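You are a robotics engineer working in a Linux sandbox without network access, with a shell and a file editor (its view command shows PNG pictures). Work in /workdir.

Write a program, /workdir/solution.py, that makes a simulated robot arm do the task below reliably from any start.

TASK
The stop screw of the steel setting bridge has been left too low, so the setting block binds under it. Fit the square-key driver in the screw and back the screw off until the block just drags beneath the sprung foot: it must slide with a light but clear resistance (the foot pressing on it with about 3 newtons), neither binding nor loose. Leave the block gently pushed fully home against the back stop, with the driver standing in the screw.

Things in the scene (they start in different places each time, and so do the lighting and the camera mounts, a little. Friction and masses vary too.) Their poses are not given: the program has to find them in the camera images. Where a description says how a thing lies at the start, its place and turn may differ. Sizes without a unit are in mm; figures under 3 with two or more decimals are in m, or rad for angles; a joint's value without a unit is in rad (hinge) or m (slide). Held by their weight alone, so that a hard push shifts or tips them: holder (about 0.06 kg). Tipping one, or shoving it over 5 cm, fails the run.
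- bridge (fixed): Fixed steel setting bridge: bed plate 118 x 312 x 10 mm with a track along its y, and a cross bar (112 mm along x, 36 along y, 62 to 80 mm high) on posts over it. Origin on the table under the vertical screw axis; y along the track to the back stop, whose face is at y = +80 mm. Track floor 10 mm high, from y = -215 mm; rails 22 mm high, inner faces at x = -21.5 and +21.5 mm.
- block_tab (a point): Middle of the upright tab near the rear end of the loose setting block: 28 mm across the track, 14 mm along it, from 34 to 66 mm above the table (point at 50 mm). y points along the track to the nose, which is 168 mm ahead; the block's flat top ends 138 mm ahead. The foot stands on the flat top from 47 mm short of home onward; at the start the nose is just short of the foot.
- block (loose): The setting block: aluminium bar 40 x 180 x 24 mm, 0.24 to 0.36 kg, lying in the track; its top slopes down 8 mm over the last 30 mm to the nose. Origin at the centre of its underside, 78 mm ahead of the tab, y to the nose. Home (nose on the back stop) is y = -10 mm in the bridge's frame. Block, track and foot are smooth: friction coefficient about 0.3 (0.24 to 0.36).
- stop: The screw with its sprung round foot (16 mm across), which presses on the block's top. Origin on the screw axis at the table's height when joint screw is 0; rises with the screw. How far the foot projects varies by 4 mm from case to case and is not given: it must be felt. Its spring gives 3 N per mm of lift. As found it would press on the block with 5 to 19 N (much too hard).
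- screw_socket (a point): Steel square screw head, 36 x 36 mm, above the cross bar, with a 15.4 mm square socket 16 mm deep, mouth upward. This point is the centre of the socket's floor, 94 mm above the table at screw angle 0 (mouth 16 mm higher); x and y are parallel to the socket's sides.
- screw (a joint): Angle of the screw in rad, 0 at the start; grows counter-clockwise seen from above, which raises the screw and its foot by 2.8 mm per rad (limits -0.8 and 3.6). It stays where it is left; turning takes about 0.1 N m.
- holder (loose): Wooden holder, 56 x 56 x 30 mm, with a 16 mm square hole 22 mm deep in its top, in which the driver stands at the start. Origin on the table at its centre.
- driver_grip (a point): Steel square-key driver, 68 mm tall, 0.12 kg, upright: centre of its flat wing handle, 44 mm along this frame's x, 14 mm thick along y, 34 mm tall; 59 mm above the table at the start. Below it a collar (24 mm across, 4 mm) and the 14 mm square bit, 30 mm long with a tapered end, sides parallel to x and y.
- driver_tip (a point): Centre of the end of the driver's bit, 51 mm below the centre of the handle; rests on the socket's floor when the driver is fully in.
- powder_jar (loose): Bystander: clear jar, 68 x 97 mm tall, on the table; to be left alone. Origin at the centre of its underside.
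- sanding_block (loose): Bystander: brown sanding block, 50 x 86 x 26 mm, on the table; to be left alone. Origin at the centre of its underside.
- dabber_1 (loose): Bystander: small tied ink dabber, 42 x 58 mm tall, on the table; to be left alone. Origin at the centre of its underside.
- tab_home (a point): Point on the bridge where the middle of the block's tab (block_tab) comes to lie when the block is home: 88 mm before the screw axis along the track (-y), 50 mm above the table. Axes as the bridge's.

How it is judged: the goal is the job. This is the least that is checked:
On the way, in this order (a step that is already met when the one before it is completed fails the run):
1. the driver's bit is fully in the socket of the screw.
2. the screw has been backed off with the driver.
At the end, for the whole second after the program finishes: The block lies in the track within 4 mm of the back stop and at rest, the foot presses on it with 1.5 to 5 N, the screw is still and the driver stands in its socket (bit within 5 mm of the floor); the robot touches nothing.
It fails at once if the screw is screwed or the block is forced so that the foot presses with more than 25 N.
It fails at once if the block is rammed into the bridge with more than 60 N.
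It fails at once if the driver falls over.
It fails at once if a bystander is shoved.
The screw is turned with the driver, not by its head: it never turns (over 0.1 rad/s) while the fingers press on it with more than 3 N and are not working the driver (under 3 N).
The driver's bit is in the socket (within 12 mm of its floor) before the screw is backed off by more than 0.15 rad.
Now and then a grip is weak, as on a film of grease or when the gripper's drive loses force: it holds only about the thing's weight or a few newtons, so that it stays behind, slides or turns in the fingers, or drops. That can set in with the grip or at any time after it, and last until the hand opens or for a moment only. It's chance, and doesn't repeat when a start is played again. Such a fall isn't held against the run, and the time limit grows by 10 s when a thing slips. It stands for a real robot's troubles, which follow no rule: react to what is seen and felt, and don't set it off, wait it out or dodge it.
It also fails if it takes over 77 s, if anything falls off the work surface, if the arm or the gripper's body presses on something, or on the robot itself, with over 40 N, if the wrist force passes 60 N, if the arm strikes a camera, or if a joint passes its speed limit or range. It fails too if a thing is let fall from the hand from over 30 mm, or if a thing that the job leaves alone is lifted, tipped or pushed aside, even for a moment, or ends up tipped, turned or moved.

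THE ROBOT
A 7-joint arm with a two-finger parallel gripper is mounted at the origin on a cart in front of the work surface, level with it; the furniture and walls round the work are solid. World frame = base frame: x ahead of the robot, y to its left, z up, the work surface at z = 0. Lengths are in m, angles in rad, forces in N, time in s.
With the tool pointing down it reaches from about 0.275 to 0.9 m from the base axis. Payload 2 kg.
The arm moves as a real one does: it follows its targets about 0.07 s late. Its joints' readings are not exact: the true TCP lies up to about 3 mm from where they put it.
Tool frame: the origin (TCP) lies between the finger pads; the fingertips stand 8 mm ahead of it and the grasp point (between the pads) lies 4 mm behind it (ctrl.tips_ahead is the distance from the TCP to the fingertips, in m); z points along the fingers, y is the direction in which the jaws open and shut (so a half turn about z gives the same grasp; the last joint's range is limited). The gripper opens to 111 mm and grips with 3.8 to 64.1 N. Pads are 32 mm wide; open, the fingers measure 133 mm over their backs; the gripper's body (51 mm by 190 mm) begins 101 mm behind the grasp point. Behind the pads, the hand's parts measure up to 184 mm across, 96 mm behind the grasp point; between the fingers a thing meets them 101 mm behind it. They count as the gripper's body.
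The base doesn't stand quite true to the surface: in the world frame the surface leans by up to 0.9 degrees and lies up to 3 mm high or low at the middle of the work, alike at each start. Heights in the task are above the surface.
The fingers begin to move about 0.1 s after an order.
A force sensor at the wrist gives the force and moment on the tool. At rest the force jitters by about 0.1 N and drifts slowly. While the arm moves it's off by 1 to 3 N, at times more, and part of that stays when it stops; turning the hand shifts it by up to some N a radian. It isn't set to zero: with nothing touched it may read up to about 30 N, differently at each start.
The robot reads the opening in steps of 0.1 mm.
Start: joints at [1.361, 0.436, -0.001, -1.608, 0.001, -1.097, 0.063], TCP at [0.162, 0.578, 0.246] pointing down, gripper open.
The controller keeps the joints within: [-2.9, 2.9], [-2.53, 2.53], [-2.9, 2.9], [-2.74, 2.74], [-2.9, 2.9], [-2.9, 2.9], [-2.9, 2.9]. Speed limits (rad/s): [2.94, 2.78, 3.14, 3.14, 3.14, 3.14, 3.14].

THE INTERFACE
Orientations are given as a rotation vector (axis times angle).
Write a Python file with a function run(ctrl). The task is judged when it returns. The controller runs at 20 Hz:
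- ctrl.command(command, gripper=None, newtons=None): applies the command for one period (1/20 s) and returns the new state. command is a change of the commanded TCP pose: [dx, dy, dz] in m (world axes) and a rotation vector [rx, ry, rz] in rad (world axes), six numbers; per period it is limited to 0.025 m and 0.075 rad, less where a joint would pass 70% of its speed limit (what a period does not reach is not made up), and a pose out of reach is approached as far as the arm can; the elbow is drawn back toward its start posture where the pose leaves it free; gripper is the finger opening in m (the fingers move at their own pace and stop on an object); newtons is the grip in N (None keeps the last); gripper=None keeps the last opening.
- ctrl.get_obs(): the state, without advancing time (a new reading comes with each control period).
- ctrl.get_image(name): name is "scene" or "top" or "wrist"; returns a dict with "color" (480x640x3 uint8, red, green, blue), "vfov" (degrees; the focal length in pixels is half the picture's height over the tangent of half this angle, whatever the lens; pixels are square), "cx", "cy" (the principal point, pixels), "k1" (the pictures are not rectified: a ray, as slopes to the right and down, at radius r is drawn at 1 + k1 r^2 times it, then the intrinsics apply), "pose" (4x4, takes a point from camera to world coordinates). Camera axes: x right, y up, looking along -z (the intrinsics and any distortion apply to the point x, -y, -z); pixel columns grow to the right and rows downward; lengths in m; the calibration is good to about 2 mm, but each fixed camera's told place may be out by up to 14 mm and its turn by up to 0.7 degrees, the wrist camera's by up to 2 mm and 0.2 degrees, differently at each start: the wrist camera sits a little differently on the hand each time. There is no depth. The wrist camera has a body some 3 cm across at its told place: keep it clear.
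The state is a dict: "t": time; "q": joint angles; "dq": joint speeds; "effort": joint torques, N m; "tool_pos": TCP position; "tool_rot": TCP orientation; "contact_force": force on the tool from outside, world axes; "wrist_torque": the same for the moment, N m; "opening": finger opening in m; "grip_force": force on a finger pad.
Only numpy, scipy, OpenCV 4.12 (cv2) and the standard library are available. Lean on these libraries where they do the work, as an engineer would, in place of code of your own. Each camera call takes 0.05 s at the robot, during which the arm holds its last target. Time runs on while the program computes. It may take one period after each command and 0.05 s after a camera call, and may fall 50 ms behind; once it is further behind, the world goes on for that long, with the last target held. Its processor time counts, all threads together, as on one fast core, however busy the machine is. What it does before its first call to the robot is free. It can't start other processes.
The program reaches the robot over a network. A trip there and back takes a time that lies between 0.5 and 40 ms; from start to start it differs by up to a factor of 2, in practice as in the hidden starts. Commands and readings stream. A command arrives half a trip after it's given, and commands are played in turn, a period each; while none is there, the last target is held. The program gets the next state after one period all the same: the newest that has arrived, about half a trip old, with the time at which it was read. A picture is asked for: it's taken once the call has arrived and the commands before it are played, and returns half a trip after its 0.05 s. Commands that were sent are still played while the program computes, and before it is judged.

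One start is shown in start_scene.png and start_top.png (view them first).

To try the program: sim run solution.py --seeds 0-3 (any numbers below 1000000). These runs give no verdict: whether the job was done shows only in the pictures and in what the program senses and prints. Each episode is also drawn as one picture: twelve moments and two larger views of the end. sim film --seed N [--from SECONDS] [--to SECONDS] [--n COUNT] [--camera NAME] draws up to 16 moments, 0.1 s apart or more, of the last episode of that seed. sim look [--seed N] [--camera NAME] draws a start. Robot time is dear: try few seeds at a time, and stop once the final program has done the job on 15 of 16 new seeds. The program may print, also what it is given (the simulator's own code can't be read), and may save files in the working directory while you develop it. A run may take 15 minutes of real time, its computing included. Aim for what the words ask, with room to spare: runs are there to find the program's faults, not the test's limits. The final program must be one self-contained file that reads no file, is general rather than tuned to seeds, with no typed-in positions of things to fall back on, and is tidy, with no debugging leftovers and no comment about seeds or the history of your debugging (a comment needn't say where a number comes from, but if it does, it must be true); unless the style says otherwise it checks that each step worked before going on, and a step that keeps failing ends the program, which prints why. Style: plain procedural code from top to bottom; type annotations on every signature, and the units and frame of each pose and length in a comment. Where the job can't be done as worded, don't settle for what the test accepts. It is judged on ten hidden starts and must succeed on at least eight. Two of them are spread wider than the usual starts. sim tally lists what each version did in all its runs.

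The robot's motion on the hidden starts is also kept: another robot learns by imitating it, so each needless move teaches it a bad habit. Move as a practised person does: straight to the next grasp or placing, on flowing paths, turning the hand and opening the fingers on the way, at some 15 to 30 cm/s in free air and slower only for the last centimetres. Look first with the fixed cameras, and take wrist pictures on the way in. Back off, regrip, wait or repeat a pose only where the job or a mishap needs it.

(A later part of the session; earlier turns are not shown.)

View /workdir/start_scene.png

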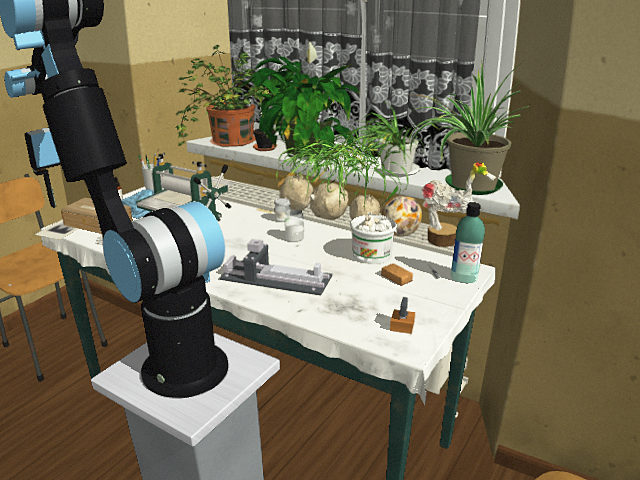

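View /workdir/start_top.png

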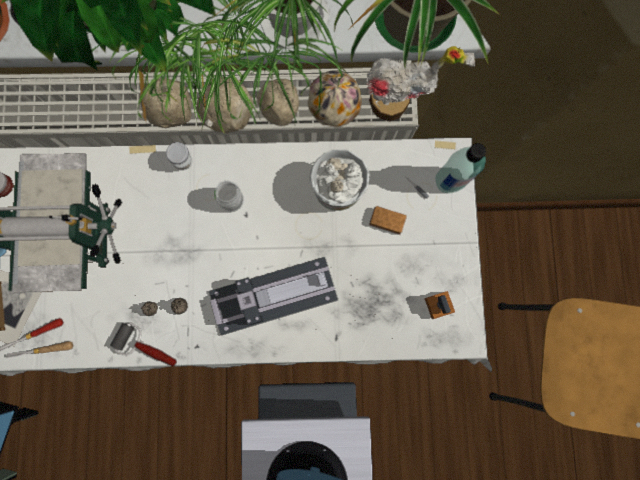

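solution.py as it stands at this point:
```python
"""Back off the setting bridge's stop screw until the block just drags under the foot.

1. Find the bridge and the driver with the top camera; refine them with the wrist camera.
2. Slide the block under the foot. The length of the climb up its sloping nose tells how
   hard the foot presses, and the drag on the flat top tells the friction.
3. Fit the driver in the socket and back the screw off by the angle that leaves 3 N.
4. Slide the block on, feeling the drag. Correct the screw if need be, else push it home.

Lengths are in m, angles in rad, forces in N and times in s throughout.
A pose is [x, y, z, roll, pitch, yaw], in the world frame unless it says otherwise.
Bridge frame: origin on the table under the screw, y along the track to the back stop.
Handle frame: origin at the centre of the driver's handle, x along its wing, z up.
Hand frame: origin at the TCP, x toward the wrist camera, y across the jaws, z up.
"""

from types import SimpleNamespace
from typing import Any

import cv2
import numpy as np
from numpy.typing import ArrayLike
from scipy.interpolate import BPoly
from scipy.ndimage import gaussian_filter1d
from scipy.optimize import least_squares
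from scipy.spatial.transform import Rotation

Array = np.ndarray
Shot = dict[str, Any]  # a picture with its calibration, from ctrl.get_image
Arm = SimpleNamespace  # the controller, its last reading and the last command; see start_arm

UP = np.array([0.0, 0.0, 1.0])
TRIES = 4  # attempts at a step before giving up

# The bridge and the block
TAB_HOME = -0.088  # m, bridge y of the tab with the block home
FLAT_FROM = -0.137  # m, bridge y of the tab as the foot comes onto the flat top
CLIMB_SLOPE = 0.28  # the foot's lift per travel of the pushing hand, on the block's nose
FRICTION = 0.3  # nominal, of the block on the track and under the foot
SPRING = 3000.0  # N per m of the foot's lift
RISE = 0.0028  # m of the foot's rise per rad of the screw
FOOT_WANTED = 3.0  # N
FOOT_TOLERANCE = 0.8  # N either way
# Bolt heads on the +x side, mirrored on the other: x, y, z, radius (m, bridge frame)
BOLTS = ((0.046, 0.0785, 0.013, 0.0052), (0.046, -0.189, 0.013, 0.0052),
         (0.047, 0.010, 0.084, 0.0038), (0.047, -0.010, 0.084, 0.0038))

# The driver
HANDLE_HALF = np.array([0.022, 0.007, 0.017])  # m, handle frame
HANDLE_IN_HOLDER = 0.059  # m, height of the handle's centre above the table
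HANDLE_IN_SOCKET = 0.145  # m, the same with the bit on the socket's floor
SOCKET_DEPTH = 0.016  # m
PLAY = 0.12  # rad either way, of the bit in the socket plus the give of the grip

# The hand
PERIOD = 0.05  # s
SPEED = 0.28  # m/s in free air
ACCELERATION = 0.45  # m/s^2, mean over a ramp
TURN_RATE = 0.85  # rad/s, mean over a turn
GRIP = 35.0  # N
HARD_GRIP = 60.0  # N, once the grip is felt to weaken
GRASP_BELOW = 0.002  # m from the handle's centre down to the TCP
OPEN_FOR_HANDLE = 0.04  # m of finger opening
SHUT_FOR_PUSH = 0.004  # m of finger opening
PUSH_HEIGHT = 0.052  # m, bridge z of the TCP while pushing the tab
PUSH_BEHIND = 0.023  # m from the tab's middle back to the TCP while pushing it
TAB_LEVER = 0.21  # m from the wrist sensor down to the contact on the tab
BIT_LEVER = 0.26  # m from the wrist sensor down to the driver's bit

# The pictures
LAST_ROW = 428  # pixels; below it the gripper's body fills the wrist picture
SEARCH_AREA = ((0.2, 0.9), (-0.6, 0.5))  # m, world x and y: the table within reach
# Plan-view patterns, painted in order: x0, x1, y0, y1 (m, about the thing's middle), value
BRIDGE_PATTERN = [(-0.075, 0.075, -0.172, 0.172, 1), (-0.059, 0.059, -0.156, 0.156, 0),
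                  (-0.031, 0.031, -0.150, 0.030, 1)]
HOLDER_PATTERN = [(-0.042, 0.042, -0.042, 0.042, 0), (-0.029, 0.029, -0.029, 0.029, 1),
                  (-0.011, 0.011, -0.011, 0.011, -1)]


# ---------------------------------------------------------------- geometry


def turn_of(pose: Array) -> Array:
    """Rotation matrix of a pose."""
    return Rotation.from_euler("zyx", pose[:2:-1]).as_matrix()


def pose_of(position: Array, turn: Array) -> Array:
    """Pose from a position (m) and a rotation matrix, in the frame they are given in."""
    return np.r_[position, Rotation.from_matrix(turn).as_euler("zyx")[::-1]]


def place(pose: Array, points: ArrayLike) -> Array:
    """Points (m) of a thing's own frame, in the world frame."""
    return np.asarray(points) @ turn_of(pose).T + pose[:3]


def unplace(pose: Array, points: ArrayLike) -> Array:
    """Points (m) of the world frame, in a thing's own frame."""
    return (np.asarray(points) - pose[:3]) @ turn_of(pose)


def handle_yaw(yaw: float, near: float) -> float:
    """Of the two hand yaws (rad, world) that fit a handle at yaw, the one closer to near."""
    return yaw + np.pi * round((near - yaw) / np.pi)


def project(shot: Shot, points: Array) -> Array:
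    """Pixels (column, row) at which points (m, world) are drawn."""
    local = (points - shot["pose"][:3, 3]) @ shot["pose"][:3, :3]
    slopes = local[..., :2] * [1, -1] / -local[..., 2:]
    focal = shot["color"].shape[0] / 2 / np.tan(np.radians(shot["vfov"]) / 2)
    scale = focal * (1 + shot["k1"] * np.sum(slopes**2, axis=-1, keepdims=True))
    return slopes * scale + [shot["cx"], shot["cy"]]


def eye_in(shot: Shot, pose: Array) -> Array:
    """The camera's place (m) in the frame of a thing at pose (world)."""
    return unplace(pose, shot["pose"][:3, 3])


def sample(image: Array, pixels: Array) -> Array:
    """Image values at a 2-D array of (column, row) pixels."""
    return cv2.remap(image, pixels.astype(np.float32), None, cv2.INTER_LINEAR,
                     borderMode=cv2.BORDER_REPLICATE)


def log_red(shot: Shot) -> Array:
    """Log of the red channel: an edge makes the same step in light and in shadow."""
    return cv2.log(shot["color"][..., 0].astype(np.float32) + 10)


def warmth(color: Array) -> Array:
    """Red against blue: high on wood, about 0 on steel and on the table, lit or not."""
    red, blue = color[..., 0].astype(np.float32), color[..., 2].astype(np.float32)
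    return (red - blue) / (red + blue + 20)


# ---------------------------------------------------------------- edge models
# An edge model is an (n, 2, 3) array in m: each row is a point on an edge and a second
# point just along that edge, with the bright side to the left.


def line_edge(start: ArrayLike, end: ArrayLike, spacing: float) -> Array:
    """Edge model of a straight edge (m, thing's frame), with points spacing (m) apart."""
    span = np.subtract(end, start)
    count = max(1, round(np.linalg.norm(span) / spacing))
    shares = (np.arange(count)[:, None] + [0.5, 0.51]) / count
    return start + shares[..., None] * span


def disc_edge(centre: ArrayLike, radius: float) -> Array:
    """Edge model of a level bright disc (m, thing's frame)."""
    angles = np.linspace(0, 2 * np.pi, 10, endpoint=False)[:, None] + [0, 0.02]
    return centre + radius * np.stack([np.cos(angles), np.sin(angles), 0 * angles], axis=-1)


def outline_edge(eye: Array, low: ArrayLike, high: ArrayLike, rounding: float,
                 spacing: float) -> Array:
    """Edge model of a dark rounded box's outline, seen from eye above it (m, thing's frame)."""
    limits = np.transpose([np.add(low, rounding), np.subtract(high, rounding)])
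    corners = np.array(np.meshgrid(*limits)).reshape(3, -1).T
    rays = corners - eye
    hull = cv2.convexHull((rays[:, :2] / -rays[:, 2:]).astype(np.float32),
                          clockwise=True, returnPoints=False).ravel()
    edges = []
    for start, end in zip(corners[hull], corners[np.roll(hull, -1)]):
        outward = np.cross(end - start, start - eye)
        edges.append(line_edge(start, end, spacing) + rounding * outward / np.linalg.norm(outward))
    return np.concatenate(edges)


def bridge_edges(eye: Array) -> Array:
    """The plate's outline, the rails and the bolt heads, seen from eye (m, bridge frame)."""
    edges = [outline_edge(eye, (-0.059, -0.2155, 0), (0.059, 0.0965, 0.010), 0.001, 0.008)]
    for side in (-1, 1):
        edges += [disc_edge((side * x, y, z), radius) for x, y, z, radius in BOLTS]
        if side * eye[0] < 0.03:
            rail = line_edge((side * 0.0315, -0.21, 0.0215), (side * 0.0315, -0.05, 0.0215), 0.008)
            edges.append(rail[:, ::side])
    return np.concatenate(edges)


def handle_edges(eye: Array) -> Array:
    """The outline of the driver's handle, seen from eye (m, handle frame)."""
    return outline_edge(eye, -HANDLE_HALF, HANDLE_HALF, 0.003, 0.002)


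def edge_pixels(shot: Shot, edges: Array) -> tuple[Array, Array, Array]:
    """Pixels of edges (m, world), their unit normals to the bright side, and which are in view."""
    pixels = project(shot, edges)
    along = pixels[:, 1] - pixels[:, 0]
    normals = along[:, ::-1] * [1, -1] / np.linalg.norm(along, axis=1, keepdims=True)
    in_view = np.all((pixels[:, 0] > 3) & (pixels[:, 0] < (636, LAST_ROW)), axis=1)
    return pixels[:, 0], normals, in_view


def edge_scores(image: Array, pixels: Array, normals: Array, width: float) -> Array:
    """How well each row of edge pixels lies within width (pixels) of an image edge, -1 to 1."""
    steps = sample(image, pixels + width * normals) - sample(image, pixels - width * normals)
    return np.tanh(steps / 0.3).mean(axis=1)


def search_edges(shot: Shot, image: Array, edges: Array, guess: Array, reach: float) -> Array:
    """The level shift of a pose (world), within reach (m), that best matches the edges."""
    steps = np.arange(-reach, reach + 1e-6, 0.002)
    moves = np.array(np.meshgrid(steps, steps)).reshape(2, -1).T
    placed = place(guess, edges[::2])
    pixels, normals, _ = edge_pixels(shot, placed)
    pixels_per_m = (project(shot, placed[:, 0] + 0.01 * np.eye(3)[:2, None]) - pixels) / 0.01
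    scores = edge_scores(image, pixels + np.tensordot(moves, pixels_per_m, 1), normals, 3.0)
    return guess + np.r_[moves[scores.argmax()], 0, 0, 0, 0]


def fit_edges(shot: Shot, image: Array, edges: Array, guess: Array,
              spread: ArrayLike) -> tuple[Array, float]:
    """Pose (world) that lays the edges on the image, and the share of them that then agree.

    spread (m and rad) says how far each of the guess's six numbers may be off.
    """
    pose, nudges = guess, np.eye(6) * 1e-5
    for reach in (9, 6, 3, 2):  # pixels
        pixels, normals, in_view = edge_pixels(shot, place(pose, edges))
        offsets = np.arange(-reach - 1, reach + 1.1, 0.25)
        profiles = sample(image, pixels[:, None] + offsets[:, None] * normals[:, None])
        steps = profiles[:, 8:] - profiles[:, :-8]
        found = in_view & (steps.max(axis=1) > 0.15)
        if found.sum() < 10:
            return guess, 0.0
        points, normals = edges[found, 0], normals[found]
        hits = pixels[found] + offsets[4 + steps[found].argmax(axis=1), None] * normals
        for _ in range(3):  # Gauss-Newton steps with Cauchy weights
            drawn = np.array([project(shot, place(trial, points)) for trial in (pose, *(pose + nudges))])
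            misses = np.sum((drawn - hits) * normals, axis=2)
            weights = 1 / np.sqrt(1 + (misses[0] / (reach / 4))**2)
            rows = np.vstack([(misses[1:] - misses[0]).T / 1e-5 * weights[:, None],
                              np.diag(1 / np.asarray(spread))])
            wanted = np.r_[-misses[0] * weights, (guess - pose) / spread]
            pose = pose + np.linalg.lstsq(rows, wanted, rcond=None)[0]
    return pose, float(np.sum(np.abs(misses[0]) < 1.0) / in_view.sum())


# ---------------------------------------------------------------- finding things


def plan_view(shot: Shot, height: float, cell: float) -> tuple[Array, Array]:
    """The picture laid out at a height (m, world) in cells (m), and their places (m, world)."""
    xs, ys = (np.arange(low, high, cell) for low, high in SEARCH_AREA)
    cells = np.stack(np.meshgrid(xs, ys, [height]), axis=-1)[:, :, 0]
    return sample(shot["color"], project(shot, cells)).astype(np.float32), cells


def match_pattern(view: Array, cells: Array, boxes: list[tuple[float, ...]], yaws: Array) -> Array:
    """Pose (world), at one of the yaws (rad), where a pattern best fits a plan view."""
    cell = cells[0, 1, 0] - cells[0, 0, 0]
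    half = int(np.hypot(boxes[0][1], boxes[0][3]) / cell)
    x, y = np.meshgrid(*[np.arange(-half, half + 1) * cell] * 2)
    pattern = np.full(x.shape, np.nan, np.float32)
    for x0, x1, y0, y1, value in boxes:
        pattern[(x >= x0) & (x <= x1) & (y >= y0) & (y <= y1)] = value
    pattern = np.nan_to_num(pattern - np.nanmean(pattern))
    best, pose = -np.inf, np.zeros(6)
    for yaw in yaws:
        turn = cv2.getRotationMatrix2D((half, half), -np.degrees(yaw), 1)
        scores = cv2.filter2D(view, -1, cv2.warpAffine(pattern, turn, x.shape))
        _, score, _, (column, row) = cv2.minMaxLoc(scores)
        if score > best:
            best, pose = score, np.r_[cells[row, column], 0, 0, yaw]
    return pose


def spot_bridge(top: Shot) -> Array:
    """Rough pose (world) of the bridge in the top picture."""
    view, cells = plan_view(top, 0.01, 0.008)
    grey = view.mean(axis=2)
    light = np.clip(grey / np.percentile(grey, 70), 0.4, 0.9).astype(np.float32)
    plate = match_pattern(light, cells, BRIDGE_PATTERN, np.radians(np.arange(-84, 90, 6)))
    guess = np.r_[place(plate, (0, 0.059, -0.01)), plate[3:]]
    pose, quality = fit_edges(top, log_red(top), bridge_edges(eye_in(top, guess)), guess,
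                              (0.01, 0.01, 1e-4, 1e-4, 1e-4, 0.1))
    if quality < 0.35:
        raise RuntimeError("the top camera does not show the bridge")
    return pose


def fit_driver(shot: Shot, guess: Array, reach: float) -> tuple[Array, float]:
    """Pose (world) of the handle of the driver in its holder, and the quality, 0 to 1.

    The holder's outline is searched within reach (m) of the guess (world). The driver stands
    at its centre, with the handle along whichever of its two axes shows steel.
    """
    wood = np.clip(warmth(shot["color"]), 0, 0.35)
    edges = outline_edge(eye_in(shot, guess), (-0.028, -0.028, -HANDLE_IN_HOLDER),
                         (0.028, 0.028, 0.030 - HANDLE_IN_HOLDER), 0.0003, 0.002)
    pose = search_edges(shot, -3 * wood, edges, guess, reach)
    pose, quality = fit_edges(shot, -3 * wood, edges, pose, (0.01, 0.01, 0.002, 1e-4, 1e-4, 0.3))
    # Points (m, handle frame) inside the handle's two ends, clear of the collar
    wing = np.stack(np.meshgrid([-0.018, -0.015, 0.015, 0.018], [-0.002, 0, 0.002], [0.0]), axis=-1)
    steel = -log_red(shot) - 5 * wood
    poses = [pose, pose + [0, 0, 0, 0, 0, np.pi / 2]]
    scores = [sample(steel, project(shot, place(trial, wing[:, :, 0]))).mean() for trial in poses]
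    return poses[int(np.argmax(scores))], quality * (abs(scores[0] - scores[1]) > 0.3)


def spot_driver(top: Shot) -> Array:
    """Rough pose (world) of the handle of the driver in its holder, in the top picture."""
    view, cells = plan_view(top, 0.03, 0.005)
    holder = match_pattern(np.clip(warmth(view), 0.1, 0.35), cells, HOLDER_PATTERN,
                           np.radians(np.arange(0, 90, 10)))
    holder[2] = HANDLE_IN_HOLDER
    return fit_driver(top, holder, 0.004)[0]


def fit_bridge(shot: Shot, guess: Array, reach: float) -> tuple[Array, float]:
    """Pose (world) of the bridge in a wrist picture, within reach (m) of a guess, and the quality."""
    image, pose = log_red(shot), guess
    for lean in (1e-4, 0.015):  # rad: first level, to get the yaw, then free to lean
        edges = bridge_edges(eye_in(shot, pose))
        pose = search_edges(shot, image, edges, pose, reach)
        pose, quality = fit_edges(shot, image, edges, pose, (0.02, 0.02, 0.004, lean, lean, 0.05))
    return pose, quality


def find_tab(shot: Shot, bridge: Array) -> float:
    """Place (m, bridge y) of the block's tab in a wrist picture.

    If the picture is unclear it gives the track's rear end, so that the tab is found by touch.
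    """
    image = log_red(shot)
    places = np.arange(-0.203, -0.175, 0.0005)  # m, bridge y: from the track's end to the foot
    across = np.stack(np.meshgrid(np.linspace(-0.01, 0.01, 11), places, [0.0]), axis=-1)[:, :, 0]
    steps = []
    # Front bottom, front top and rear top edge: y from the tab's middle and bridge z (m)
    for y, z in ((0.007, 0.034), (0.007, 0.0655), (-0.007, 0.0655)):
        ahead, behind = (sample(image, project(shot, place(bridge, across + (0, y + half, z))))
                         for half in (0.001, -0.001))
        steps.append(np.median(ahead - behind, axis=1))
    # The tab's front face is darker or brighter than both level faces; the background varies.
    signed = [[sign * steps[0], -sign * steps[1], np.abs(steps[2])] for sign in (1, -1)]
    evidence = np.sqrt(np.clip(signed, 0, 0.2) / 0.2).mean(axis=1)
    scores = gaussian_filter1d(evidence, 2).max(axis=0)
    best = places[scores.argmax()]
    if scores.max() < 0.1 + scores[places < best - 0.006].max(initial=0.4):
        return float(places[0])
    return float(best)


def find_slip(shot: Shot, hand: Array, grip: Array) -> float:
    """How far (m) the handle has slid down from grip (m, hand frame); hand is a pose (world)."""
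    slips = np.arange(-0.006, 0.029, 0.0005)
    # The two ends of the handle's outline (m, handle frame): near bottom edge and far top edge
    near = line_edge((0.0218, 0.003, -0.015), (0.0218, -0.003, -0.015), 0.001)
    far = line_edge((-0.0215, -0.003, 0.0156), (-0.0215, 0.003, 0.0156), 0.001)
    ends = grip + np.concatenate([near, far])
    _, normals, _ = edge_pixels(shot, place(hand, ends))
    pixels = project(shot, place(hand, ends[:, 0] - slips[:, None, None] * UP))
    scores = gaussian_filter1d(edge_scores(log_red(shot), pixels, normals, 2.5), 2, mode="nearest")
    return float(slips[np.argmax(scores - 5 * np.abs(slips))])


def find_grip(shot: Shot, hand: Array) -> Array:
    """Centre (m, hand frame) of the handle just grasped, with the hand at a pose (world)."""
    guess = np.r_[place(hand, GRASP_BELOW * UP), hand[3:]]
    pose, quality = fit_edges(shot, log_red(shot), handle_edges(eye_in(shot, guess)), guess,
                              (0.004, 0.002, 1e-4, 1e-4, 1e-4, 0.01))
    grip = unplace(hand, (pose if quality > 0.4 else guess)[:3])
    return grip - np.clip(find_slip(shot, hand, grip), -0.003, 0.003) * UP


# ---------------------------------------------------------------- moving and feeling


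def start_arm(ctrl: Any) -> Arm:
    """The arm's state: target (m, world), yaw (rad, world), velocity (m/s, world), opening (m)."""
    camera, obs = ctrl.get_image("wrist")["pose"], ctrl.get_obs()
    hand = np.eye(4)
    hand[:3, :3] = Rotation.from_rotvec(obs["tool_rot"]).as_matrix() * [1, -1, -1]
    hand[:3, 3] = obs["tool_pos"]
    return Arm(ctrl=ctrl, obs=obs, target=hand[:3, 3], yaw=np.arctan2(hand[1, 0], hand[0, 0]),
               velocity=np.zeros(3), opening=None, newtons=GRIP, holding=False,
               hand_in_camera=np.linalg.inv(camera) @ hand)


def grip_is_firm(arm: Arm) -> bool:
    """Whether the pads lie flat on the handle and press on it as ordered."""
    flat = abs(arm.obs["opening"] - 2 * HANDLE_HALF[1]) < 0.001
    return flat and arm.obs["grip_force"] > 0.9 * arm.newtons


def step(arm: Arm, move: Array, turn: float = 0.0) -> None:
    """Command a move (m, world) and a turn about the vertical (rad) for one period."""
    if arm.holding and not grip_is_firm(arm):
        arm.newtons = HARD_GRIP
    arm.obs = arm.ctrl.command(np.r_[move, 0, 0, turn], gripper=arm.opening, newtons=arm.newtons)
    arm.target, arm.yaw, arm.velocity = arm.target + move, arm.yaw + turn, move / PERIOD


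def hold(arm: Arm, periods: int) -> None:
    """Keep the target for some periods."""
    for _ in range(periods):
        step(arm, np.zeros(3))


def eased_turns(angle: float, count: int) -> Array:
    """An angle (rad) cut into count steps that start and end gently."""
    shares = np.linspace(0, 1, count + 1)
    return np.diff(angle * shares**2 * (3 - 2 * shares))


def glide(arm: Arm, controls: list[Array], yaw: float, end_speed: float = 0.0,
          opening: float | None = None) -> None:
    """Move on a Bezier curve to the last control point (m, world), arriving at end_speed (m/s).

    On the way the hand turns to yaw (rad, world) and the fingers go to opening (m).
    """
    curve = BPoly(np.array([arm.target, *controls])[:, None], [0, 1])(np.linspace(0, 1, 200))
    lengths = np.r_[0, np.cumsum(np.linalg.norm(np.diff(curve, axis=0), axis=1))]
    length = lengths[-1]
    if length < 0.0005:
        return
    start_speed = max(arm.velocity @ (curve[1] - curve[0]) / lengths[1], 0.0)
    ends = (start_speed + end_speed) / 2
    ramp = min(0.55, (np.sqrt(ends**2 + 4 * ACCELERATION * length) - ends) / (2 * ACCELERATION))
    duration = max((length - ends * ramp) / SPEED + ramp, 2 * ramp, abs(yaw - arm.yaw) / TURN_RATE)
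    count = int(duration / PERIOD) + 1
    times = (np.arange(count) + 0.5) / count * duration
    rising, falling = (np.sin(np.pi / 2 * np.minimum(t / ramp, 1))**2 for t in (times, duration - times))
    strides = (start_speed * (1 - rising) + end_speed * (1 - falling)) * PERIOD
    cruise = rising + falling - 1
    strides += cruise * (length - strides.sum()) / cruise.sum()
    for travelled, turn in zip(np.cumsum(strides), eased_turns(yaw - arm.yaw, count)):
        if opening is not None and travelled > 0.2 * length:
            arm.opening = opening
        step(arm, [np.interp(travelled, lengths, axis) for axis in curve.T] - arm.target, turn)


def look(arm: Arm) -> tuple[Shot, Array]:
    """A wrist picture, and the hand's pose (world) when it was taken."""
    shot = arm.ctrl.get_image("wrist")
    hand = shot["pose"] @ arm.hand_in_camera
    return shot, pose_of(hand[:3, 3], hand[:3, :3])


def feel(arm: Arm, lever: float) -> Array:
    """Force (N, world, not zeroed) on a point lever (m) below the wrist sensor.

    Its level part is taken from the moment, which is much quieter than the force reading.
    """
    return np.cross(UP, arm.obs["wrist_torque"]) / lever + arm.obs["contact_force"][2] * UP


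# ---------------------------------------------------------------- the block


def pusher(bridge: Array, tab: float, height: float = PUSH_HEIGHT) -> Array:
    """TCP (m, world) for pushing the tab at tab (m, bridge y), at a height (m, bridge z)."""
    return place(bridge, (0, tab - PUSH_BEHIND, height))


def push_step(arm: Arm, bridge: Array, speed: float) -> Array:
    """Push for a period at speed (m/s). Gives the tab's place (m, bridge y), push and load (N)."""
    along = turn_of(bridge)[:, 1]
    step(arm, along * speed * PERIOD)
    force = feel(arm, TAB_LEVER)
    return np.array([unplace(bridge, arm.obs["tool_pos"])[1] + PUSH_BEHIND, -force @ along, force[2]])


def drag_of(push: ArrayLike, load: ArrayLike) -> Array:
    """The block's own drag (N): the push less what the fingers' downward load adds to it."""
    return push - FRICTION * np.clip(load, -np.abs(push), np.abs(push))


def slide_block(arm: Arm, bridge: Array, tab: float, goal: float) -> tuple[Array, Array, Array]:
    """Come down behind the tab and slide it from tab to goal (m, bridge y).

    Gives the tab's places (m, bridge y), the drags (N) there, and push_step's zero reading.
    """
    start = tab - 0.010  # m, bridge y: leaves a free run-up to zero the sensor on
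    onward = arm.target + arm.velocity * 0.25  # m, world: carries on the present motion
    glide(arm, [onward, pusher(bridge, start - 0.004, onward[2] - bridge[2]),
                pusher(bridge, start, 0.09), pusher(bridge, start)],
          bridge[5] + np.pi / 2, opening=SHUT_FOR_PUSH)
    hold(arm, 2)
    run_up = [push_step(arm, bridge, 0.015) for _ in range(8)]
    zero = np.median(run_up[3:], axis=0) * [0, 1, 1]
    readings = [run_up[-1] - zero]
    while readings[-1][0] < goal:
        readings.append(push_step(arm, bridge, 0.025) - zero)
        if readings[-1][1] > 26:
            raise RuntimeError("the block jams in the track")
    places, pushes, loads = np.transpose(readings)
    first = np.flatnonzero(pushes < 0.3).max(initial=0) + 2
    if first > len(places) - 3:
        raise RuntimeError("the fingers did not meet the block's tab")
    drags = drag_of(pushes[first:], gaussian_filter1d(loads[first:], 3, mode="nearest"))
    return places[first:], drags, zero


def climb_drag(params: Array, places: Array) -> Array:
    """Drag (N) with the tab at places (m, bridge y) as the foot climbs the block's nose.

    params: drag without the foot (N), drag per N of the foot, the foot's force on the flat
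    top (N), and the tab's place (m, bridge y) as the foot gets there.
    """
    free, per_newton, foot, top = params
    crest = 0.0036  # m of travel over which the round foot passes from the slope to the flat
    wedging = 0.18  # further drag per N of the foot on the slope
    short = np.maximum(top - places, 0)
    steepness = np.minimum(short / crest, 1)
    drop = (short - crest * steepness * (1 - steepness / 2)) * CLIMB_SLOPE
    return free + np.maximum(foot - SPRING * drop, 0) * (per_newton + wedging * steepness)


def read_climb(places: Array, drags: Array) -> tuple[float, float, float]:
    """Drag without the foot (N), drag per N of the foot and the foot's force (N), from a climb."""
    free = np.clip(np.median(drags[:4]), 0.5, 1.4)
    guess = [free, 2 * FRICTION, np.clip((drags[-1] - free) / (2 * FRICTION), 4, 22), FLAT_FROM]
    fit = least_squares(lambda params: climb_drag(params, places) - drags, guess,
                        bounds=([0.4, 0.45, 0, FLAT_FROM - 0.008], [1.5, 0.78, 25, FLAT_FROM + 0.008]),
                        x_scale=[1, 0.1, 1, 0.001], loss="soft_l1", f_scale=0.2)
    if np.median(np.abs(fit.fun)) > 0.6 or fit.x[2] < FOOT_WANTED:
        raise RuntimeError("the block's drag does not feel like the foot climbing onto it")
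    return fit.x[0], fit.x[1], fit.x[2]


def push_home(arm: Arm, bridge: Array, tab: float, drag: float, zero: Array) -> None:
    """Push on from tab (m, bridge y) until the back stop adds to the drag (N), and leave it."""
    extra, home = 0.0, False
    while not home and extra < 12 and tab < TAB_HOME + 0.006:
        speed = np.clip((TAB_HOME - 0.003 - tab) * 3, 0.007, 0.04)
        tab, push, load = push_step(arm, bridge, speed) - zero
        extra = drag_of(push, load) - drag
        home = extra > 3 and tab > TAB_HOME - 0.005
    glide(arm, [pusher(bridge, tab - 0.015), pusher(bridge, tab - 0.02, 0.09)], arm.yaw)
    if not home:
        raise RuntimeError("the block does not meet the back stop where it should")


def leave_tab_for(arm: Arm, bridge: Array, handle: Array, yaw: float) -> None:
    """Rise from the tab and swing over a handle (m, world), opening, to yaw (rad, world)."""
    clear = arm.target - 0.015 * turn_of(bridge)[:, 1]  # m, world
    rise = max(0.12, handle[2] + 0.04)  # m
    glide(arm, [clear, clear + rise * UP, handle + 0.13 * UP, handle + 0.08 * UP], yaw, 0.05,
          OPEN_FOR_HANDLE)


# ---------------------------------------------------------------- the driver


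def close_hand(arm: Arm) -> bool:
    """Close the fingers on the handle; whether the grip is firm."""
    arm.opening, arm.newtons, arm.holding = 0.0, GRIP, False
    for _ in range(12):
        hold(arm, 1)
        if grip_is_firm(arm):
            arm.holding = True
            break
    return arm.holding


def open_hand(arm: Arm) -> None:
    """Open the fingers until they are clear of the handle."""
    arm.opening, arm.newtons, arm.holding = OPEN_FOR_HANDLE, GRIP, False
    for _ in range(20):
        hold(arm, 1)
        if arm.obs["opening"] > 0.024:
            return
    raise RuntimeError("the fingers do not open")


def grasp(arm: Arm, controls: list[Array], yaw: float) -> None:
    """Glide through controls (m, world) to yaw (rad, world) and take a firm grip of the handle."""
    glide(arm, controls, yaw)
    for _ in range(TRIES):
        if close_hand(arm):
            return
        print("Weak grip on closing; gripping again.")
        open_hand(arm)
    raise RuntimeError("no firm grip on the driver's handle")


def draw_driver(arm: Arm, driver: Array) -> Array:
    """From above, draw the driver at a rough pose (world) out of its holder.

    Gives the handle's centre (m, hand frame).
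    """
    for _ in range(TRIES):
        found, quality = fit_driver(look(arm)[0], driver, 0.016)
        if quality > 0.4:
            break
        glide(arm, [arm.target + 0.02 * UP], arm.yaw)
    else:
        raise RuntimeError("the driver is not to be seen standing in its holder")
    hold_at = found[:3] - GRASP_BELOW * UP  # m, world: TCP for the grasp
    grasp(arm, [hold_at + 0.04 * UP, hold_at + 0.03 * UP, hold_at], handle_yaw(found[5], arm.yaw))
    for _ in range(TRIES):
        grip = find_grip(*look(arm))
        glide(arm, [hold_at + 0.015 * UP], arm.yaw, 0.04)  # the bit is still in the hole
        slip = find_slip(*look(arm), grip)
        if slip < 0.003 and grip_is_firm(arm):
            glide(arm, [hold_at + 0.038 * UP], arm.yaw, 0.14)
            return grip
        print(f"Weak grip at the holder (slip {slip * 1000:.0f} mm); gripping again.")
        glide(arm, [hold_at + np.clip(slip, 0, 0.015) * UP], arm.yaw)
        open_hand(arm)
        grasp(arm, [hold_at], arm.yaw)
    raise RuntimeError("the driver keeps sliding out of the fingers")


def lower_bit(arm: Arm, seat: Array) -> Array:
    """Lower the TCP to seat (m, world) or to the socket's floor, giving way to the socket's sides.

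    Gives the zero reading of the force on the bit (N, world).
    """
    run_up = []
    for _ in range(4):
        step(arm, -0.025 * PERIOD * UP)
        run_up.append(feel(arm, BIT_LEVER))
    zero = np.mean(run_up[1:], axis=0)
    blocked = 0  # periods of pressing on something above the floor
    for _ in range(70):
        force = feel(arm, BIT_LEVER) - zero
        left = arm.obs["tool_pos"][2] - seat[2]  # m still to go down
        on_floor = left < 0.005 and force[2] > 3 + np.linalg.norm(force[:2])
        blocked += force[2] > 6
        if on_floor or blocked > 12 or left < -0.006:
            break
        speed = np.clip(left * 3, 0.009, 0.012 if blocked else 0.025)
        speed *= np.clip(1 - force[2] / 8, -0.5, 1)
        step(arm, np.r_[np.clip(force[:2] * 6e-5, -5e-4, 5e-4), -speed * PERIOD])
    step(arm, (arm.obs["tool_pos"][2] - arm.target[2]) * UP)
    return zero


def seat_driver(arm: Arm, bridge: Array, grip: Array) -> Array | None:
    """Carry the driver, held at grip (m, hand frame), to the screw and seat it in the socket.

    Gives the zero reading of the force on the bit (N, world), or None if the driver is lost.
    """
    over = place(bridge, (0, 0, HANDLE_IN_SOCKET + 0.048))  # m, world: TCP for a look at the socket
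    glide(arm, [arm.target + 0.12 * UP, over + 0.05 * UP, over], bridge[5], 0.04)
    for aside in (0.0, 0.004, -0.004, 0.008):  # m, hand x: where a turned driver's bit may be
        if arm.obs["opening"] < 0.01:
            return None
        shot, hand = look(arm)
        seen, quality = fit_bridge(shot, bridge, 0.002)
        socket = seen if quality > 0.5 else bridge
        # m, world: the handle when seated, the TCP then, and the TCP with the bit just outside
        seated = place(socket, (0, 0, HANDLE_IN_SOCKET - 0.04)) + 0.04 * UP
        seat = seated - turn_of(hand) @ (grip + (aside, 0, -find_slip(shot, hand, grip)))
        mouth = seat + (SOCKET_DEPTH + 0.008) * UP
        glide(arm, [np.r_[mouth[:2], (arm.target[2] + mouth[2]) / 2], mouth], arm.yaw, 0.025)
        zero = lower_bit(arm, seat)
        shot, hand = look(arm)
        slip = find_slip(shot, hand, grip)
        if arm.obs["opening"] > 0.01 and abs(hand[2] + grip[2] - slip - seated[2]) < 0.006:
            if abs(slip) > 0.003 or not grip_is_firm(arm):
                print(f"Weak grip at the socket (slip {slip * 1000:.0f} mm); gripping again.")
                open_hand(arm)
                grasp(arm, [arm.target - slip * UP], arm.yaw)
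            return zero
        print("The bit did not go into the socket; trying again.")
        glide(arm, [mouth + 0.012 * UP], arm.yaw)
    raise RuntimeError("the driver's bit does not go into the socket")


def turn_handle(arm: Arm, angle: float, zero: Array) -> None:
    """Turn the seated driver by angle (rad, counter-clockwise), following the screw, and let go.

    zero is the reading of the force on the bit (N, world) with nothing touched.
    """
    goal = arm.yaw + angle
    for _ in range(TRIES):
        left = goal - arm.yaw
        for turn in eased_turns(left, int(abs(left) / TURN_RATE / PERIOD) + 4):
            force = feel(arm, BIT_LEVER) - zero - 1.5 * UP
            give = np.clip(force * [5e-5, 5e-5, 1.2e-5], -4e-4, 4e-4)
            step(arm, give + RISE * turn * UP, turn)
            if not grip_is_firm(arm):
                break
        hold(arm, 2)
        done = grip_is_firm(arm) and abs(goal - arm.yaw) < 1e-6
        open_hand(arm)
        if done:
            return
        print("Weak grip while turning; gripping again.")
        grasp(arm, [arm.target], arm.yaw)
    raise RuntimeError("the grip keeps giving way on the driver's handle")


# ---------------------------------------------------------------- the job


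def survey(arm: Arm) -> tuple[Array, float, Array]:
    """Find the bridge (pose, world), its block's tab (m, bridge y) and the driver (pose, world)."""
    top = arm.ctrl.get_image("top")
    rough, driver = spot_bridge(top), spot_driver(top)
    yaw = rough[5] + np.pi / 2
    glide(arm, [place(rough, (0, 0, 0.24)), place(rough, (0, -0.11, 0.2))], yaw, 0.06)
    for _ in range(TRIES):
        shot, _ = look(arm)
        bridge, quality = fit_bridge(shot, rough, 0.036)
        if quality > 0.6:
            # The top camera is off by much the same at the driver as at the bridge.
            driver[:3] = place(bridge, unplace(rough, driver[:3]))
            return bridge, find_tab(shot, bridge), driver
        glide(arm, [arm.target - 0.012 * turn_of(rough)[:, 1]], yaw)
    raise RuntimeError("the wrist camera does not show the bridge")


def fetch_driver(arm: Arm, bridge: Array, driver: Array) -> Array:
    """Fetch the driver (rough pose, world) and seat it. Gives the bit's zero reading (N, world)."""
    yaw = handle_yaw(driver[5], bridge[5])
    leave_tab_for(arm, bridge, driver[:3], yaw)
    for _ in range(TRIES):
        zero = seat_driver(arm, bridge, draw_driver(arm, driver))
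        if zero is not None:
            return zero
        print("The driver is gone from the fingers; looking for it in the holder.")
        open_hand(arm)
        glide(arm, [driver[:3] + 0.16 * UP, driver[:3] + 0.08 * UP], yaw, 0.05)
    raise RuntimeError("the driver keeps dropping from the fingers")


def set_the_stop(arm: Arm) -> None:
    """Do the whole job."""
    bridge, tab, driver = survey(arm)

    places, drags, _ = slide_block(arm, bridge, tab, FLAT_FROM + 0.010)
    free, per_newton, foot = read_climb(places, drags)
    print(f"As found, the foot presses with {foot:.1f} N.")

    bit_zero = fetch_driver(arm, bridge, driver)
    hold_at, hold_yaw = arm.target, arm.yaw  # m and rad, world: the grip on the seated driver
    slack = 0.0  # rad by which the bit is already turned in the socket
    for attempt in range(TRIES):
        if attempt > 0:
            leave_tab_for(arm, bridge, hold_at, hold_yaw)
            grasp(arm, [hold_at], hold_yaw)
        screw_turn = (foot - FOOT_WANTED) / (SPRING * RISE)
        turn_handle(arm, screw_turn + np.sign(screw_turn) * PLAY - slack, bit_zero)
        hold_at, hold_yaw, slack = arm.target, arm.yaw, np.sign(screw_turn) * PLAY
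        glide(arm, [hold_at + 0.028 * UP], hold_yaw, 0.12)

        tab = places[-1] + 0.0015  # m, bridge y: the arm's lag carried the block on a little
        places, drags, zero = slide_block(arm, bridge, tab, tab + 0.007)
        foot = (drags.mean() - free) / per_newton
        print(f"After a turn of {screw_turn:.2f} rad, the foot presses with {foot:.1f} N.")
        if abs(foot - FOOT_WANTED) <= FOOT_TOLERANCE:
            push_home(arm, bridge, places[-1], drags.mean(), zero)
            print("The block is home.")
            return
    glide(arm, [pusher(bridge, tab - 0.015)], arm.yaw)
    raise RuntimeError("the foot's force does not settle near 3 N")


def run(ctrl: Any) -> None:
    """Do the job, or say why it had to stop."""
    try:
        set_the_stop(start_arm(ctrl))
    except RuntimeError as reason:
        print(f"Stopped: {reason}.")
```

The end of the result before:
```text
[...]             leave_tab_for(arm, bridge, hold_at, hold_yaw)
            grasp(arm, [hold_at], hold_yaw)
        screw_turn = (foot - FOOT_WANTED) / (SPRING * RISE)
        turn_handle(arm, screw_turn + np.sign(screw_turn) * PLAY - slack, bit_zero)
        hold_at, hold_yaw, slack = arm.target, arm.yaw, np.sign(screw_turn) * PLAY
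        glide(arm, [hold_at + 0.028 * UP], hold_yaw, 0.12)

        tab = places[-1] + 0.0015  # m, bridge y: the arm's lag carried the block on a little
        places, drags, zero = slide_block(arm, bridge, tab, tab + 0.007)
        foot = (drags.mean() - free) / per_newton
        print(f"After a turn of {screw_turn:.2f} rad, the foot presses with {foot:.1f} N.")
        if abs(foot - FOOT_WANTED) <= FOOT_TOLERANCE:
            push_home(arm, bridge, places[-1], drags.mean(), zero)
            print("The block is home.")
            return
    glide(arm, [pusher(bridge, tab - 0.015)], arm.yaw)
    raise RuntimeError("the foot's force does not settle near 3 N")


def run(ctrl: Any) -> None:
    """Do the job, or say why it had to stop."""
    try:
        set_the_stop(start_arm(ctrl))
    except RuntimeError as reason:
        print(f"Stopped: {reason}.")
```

```bash
cd /workdir; python3 - <<'E'
s=open('solution.py').read()
def rep(a,b):
    global s
    assert s.count(a)==1,a
    s=s.replace(a,b)
rep('''def climb_drag(params: Array, places: Array) -> Array:
    """Drag (N) with the tab at places (m, bridge y) as the foot climbs the block's nose.
''','''def climb_misfit(params: Array, places: Array, drags: Array) -> Array:
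    """Modelled less felt drags (N) at the tab's places (m, bridge y) as the foot climbs the nose.
''')
rep("(per_newton + wedging * steepness)\n","(per_newton + wedging * steepness) - drags\n")
rep("least_squares(lambda params: climb_drag(params, places) - drags, guess,","least_squares(climb_misfit, guess, args=(places, drags),")
rep("    goal = arm.yaw + angle\n","    goal = arm.yaw + angle  # rad, world\n")
open('solution.py','w').write(s)
E
grep -n lambda solution.py; sim run solution.py --seeds 200-207 | grep -v drawn
```

```text
seed 200: ran (24.5 s, 0.53 s of it while the program computed)
  peaks (forces smoothed over 0.04 s; joint_speed as a share of its limit): {'wrist_N': 9.44, 'joint_speed': 0.32}
  printed:
    As found, the foot presses with 11.1 N.
    After a turn of 0.96 rad, the foot presses with 3.3 N.
    The block is home.
seed 201: ran (24.64 s, 0.38 s of it while the program computed)
  peaks (forces smoothed over 0.04 s; joint_speed as a share of its limit): {'wrist_N': 12.24, 'joint_speed': 0.34}
  printed:
    As found, the foot presses with 14.3 N.
    After a turn of 1.35 rad, the foot presses with 3.0 N.
    The block is home.
seed 202: ran (25.69 s, 0.48 s of it while the program computed)
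  peaks (forces smoothed over 0.04 s; joint_speed as a share of its limit): {'wrist_N': 13.06, 'joint_speed': 0.35}
  printed:
    As found, the foot presses with 18.1 N.
    After a turn of 1.79 rad, the foot presses with 2.8 N.
    The block is home.
seed 203: ran (26.57 s, 0.84 s of it while the program computed)
  peaks (forces smoothed over 0.04 s; joint_speed as a share of its limit): {'wrist_N': 10.28, 'joint_speed': 0.34}
  printed:
    As found, the foot presses with 14.8 N.
    Weak grip at the holder (slip 13 mm); gripping again.
    After a turn of 1.41 rad, the foot presses with 3.0 N.
    The block is home.
seed 204: ran (24.02 s, 0.35 s of it while the program computed)
  peaks (forces smoothed over 0.04 s; joint_speed as a share of its limit): {'wrist_N': 11.31, 'joint_speed': 0.33}
  printed:
    As found, the foot presses with 13.0 N.
    After a turn of 1.19 rad, the foot presses with 2.8 N.
    The block is home.
seed 205: ran (24.96 s, 0.38 s of it while the program computed)
  peaks (forces smoothed over 0.04 s; joint_speed as a share of its limit): {'wrist_N': 7.21, 'joint_speed': 0.36}
  printed:
    As found, the foot presses with 8.7 N.
    After a turn of 0.68 rad, the foot presses with 3.2 N.
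    The block is home.
seed 206: ran (23.61 s, 0.43 s of it while the program computed)
  peaks (forces smoothed over 0.04 s; joint_speed as a share of its limit): {'wrist_N': 13.07, 'joint_speed': 0.38}
  printed:
    As found, the foot presses with 12.7 N.
    After a turn of 1.15 rad, the foot presses with 2.9 N.
    The block is home.
seed 207: ran (24.48 s, 0.06 s of it while the program computed)
  peaks (forces smoothed over 0.04 s; joint_speed as a share of its limit): {'wrist_N': 9.6, 'joint_speed': 0.32}
  printed:
    As found, the foot presses with 11.3 N.
    After a turn of 0.99 rad, the foot presses with 3.0 N.
    The block is home.
8 run
```

```bash
cd /workdir; sim tally | tail -4; ls -t pics | head -10
```

```text
version 5, dev.py: 8 runs, on seeds 4-11; peak wrist force 14 N, highest fall 0 mm, largest shift of a thing to be left alone 2 mm
version 6, dev.py: 3 runs, on seeds 12-14; peak wrist force 34 N, highest fall 0 mm, largest shift of a thing to be left alone 0 mm
version 7, solution.py: 8 runs, on seeds 100-107; peak wrist force 14 N, highest fall 0 mm, largest shift of a thing to be left alone 1 mm
version 8, solution.py as it stands: 8 runs, on seeds 200-207; peak wrist force 13 N, highest fall 0 mm, largest shift of a thing to be left alone 2 mm
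film_34_207.png
film_34_206.png
film_34_205.png
film_34_204.png
film_34_203.png
film_34_202.png
film_34_201.png
film_34_200.png
look_73.png
look_72.png
```

```bash
cd /workdir; sim run solution.py --seeds 208-215 | grep -v drawn; sim tally
```

```bash
cd /workdir; cat > t8.py <<'E'
from solution import *
import pickle
np.set_printoptions(precision=1,suppress=True)
for fn in (158959,32596,72933,38146,2198,71784,44944,106931):
    log,pics=pickle.load(open('data/r%d.pkl'%fn,'rb'))
    r=spot_bridge(pics[1]);d=spot_driver(pics[1]);b,_=fit_bridge(pics[2],r,.036);d[:3]=place(b,unplace(r,d[:3]))
    d,_=fit_driver(pics[3],d,.016);s=pics[5];wood=np.clip(warmth(s['color']),0,.35)
    e=outline_edge(eye_in(s,d),(-.028,-.028,-.059),(.028,.028,-.029),.0003,.002)
    p,q=fit_edges(s,-3*wood,e,d,(.01,.01,.002,1e-4,1e-4,.3))
    P=np.array([o['tool_pos'] for o in log]);low=P[P[:,2]<.115];L=unplace(b,low)
    away=(np.hypot(*(low[:,:2]-d[:2]).T)>.02)&((abs(L[:,0])>.01)|(L[:,1]<-.24))
    print(fn,'holder moved mm',unplace(d,p[:3])[:2]*1000,'q %.2f'%q,'lowest TCP off the track and holder',low[away,2].min() if away.any() else '>0.115')
E
python3 t8.py
```

```text
seed 208: ran (24.32 s, 0.28 s of it while the program computed)
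  peaks (forces smoothed over 0.04 s; joint_speed as a share of its limit): {'wrist_N': 11.05, 'joint_speed': 0.46}
  printed:
    As found, the foot presses with 7.4 N.
    Weak grip at the holder (slip 0 mm); gripping again.
    After a turn of 0.53 rad, the foot presses with 2.9 N.
    The block is home.
seed 209: ran (22.92 s, 0.59 s of it while the program computed)
  peaks (forces smoothed over 0.04 s; joint_speed as a share of its limit): {'wrist_N': 12.84, 'joint_speed': 0.43}
  printed:
    As found, the foot presses with 8.6 N.
    After a turn of 0.67 rad, the foot presses with 2.9 N.
    The block is home.
seed 210: ran (26.2 s, 0.88 s of it while the program computed)
  peaks (forces smoothed over 0.04 s; joint_speed as a share of its limit): {'wrist_N': 13.52, 'joint_speed': 0.34}
  printed:
    As found, the foot presses with 15.4 N.
    After a turn of 1.48 rad, the foot presses with 3.0 N.
    The block is home.
seed 211: ran (23.54 s, 0.47 s of it while the program computed)
  peaks (forces smoothed over 0.04 s; joint_speed as a share of its limit): {'wrist_N': 11.25, 'joint_speed': 0.34}
  printed:
    As found, the foot presses with 11.1 N.
    After a turn of 0.96 rad, the foot presses with 2.7 N.
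    The block is home.
seed 212: ran (25.59 s, 0.17 s of it while the program computed)
  peaks (forces smoothed over 0.04 s; joint_speed as a share of its limit): {'wrist_N': 13.32, 'joint_speed': 0.34}
  printed:
    As found, the foot presses with 15.9 N.
    After a turn of 1.54 rad, the foot presses with 3.0 N.
    The block is home.
seed 213: ran (23.18 s, 0.91 s of it while the program computed)
  peaks (forces smoothed over 0.04 s; joint_speed as a share of its limit): {'wrist_N': 13.35, 'joint_speed': 0.46}
  printed:
    As found, the foot presses with 6.4 N.
    After a turn of 0.40 rad, the foot presses with 2.3 N.
    The block is home.
seed 214: ran (25.47 s, 0.51 s of it while the program computed)
  peaks (forces smoothed over 0.04 s; joint_speed as a share of its limit): {'wrist_N': 13.74, 'joint_speed': 0.41}
  printed:
    As found, the foot presses with 8.9 N.
    Weak grip at the holder (slip 13 mm); gripping again.
    After a turn of 0.70 rad, the foot presses with 2.9 N.
    The block is home.
seed 215: ran (24.16 s, 0.09 s of it while the program computed)
  peaks (forces smoothed over 0.04 s; joint_speed as a share of its limit): {'wrist_N': 10.71, 'joint_speed': 0.33}
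  printed:
    As found, the foot presses with 10.3 N.
    After a turn of 0.87 rad, the foot presses with 3.0 N.
    The block is home.
8 run
version 1, grab.py: 1 runs, on seeds 0; peak wrist force 0 N, highest fall 0 mm, largest shift of a thing to be left alone 0 mm
version 2, ex1.py: 1 runs, on seeds 0; peak wrist force 1 N, highest fall 0 mm, largest shift of a thing to be left alone 0 mm
version 3, ex2.py: 2 runs, on seeds 0-1; peak wrist force 79 N, highest fall 0 mm, largest shift of a thing to be left alone 2 mm
version 4, dev.py: 3 runs, on seeds 1-3; peak wrist force 12 N, highest fall 0 mm, largest shift of a thing to be left alone 4 mm
version 5, dev.py: 8 runs, on seeds 4-11; peak wrist force 14 N, highest fall 0 mm, largest shift of a thing to be left alone 2 mm
version 6, dev.py: 3 runs, on seeds 12-14; peak wrist force 34 N, highest fall 0 mm, largest shift of a thing to be left alone 0 mm
version 7, solution.py: 8 runs, on seeds 100-107; peak wrist force 14 N, highest fall 0 mm, largest shift of a thing to be left alone 1 mm
version 8, solution.py as it stands: 16 runs, on seeds 200-215; peak wrist force 14 N, highest fall 0 mm, largest shift of a thing to be left alone 2 mm
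```

```text
158959 holder moved mm [-0.6  0.4] q 0.75 lowest TCP off the track and holder 0.1092953949349718
32596 holder moved mm [-0.6 -0.5] q 0.75 lowest TCP off the track and holder >0.115
72933 holder moved mm [0.9 0.5] q 0.76 lowest TCP off the track and holder >0.115
38146 holder moved mm [0.3 0.5] q 0.74 lowest TCP off the track and holder 0.10180801400242079
2198 holder moved mm [0.8 0.3] q 0.75 lowest TCP off the track and holder 0.08435209273940093
71784 holder moved mm [-1.  -0.3] q 0.76 lowest TCP off the track and holder 0.08555547204477225
44944 holder moved mm [-1.1  1.4] q 0.75 lowest TCP off the track and holder 0.11389904671653811
106931 holder moved mm [0.8 0.3] q 0.77 lowest TCP off the track and holder >0.115
```

```bash
cd /workdir; python3 -c "
import cv2,glob,numpy as np
o=[]
for s in range(200,216):
    im=cv2.imread(glob.glob('pics/film_*_%d.png'%s)[0])
    o.append(np.hstack([cv2.resize(im[675:1075,170:430],(169,260)),cv2.resize(im[520:625,1000:1150],(371,260),interpolation=cv2.INTER_CUBIC)]))
cv2.imwrite('m.png',np.vstack([np.hstack(o[i:i+4]) for i in range(0,16,4)]))
"; sim film --seed 214 --from 10 --to 21 --n 12 --camera wrist
```

View /workdir/m.png

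```text
picture: /workdir/pics/part_0_214.png
```

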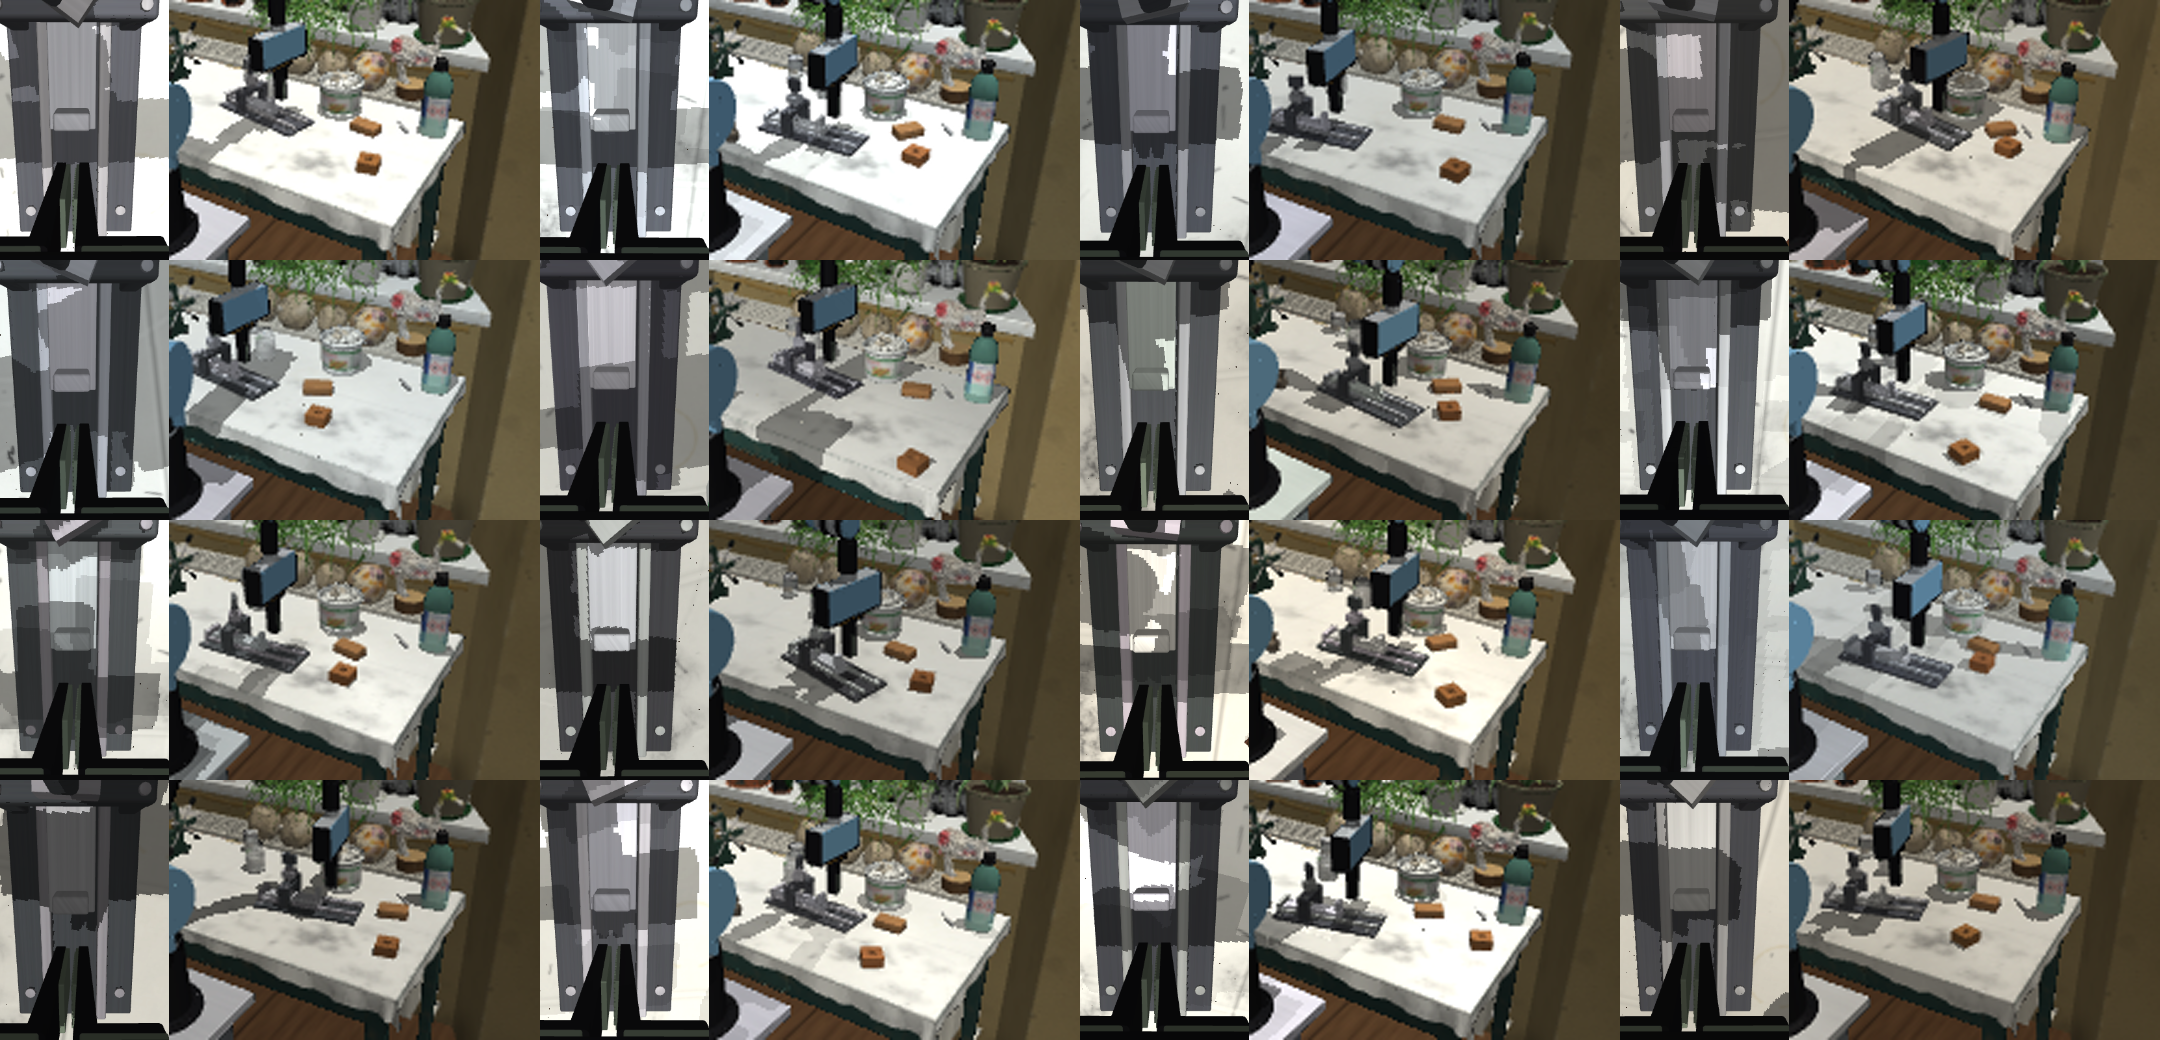

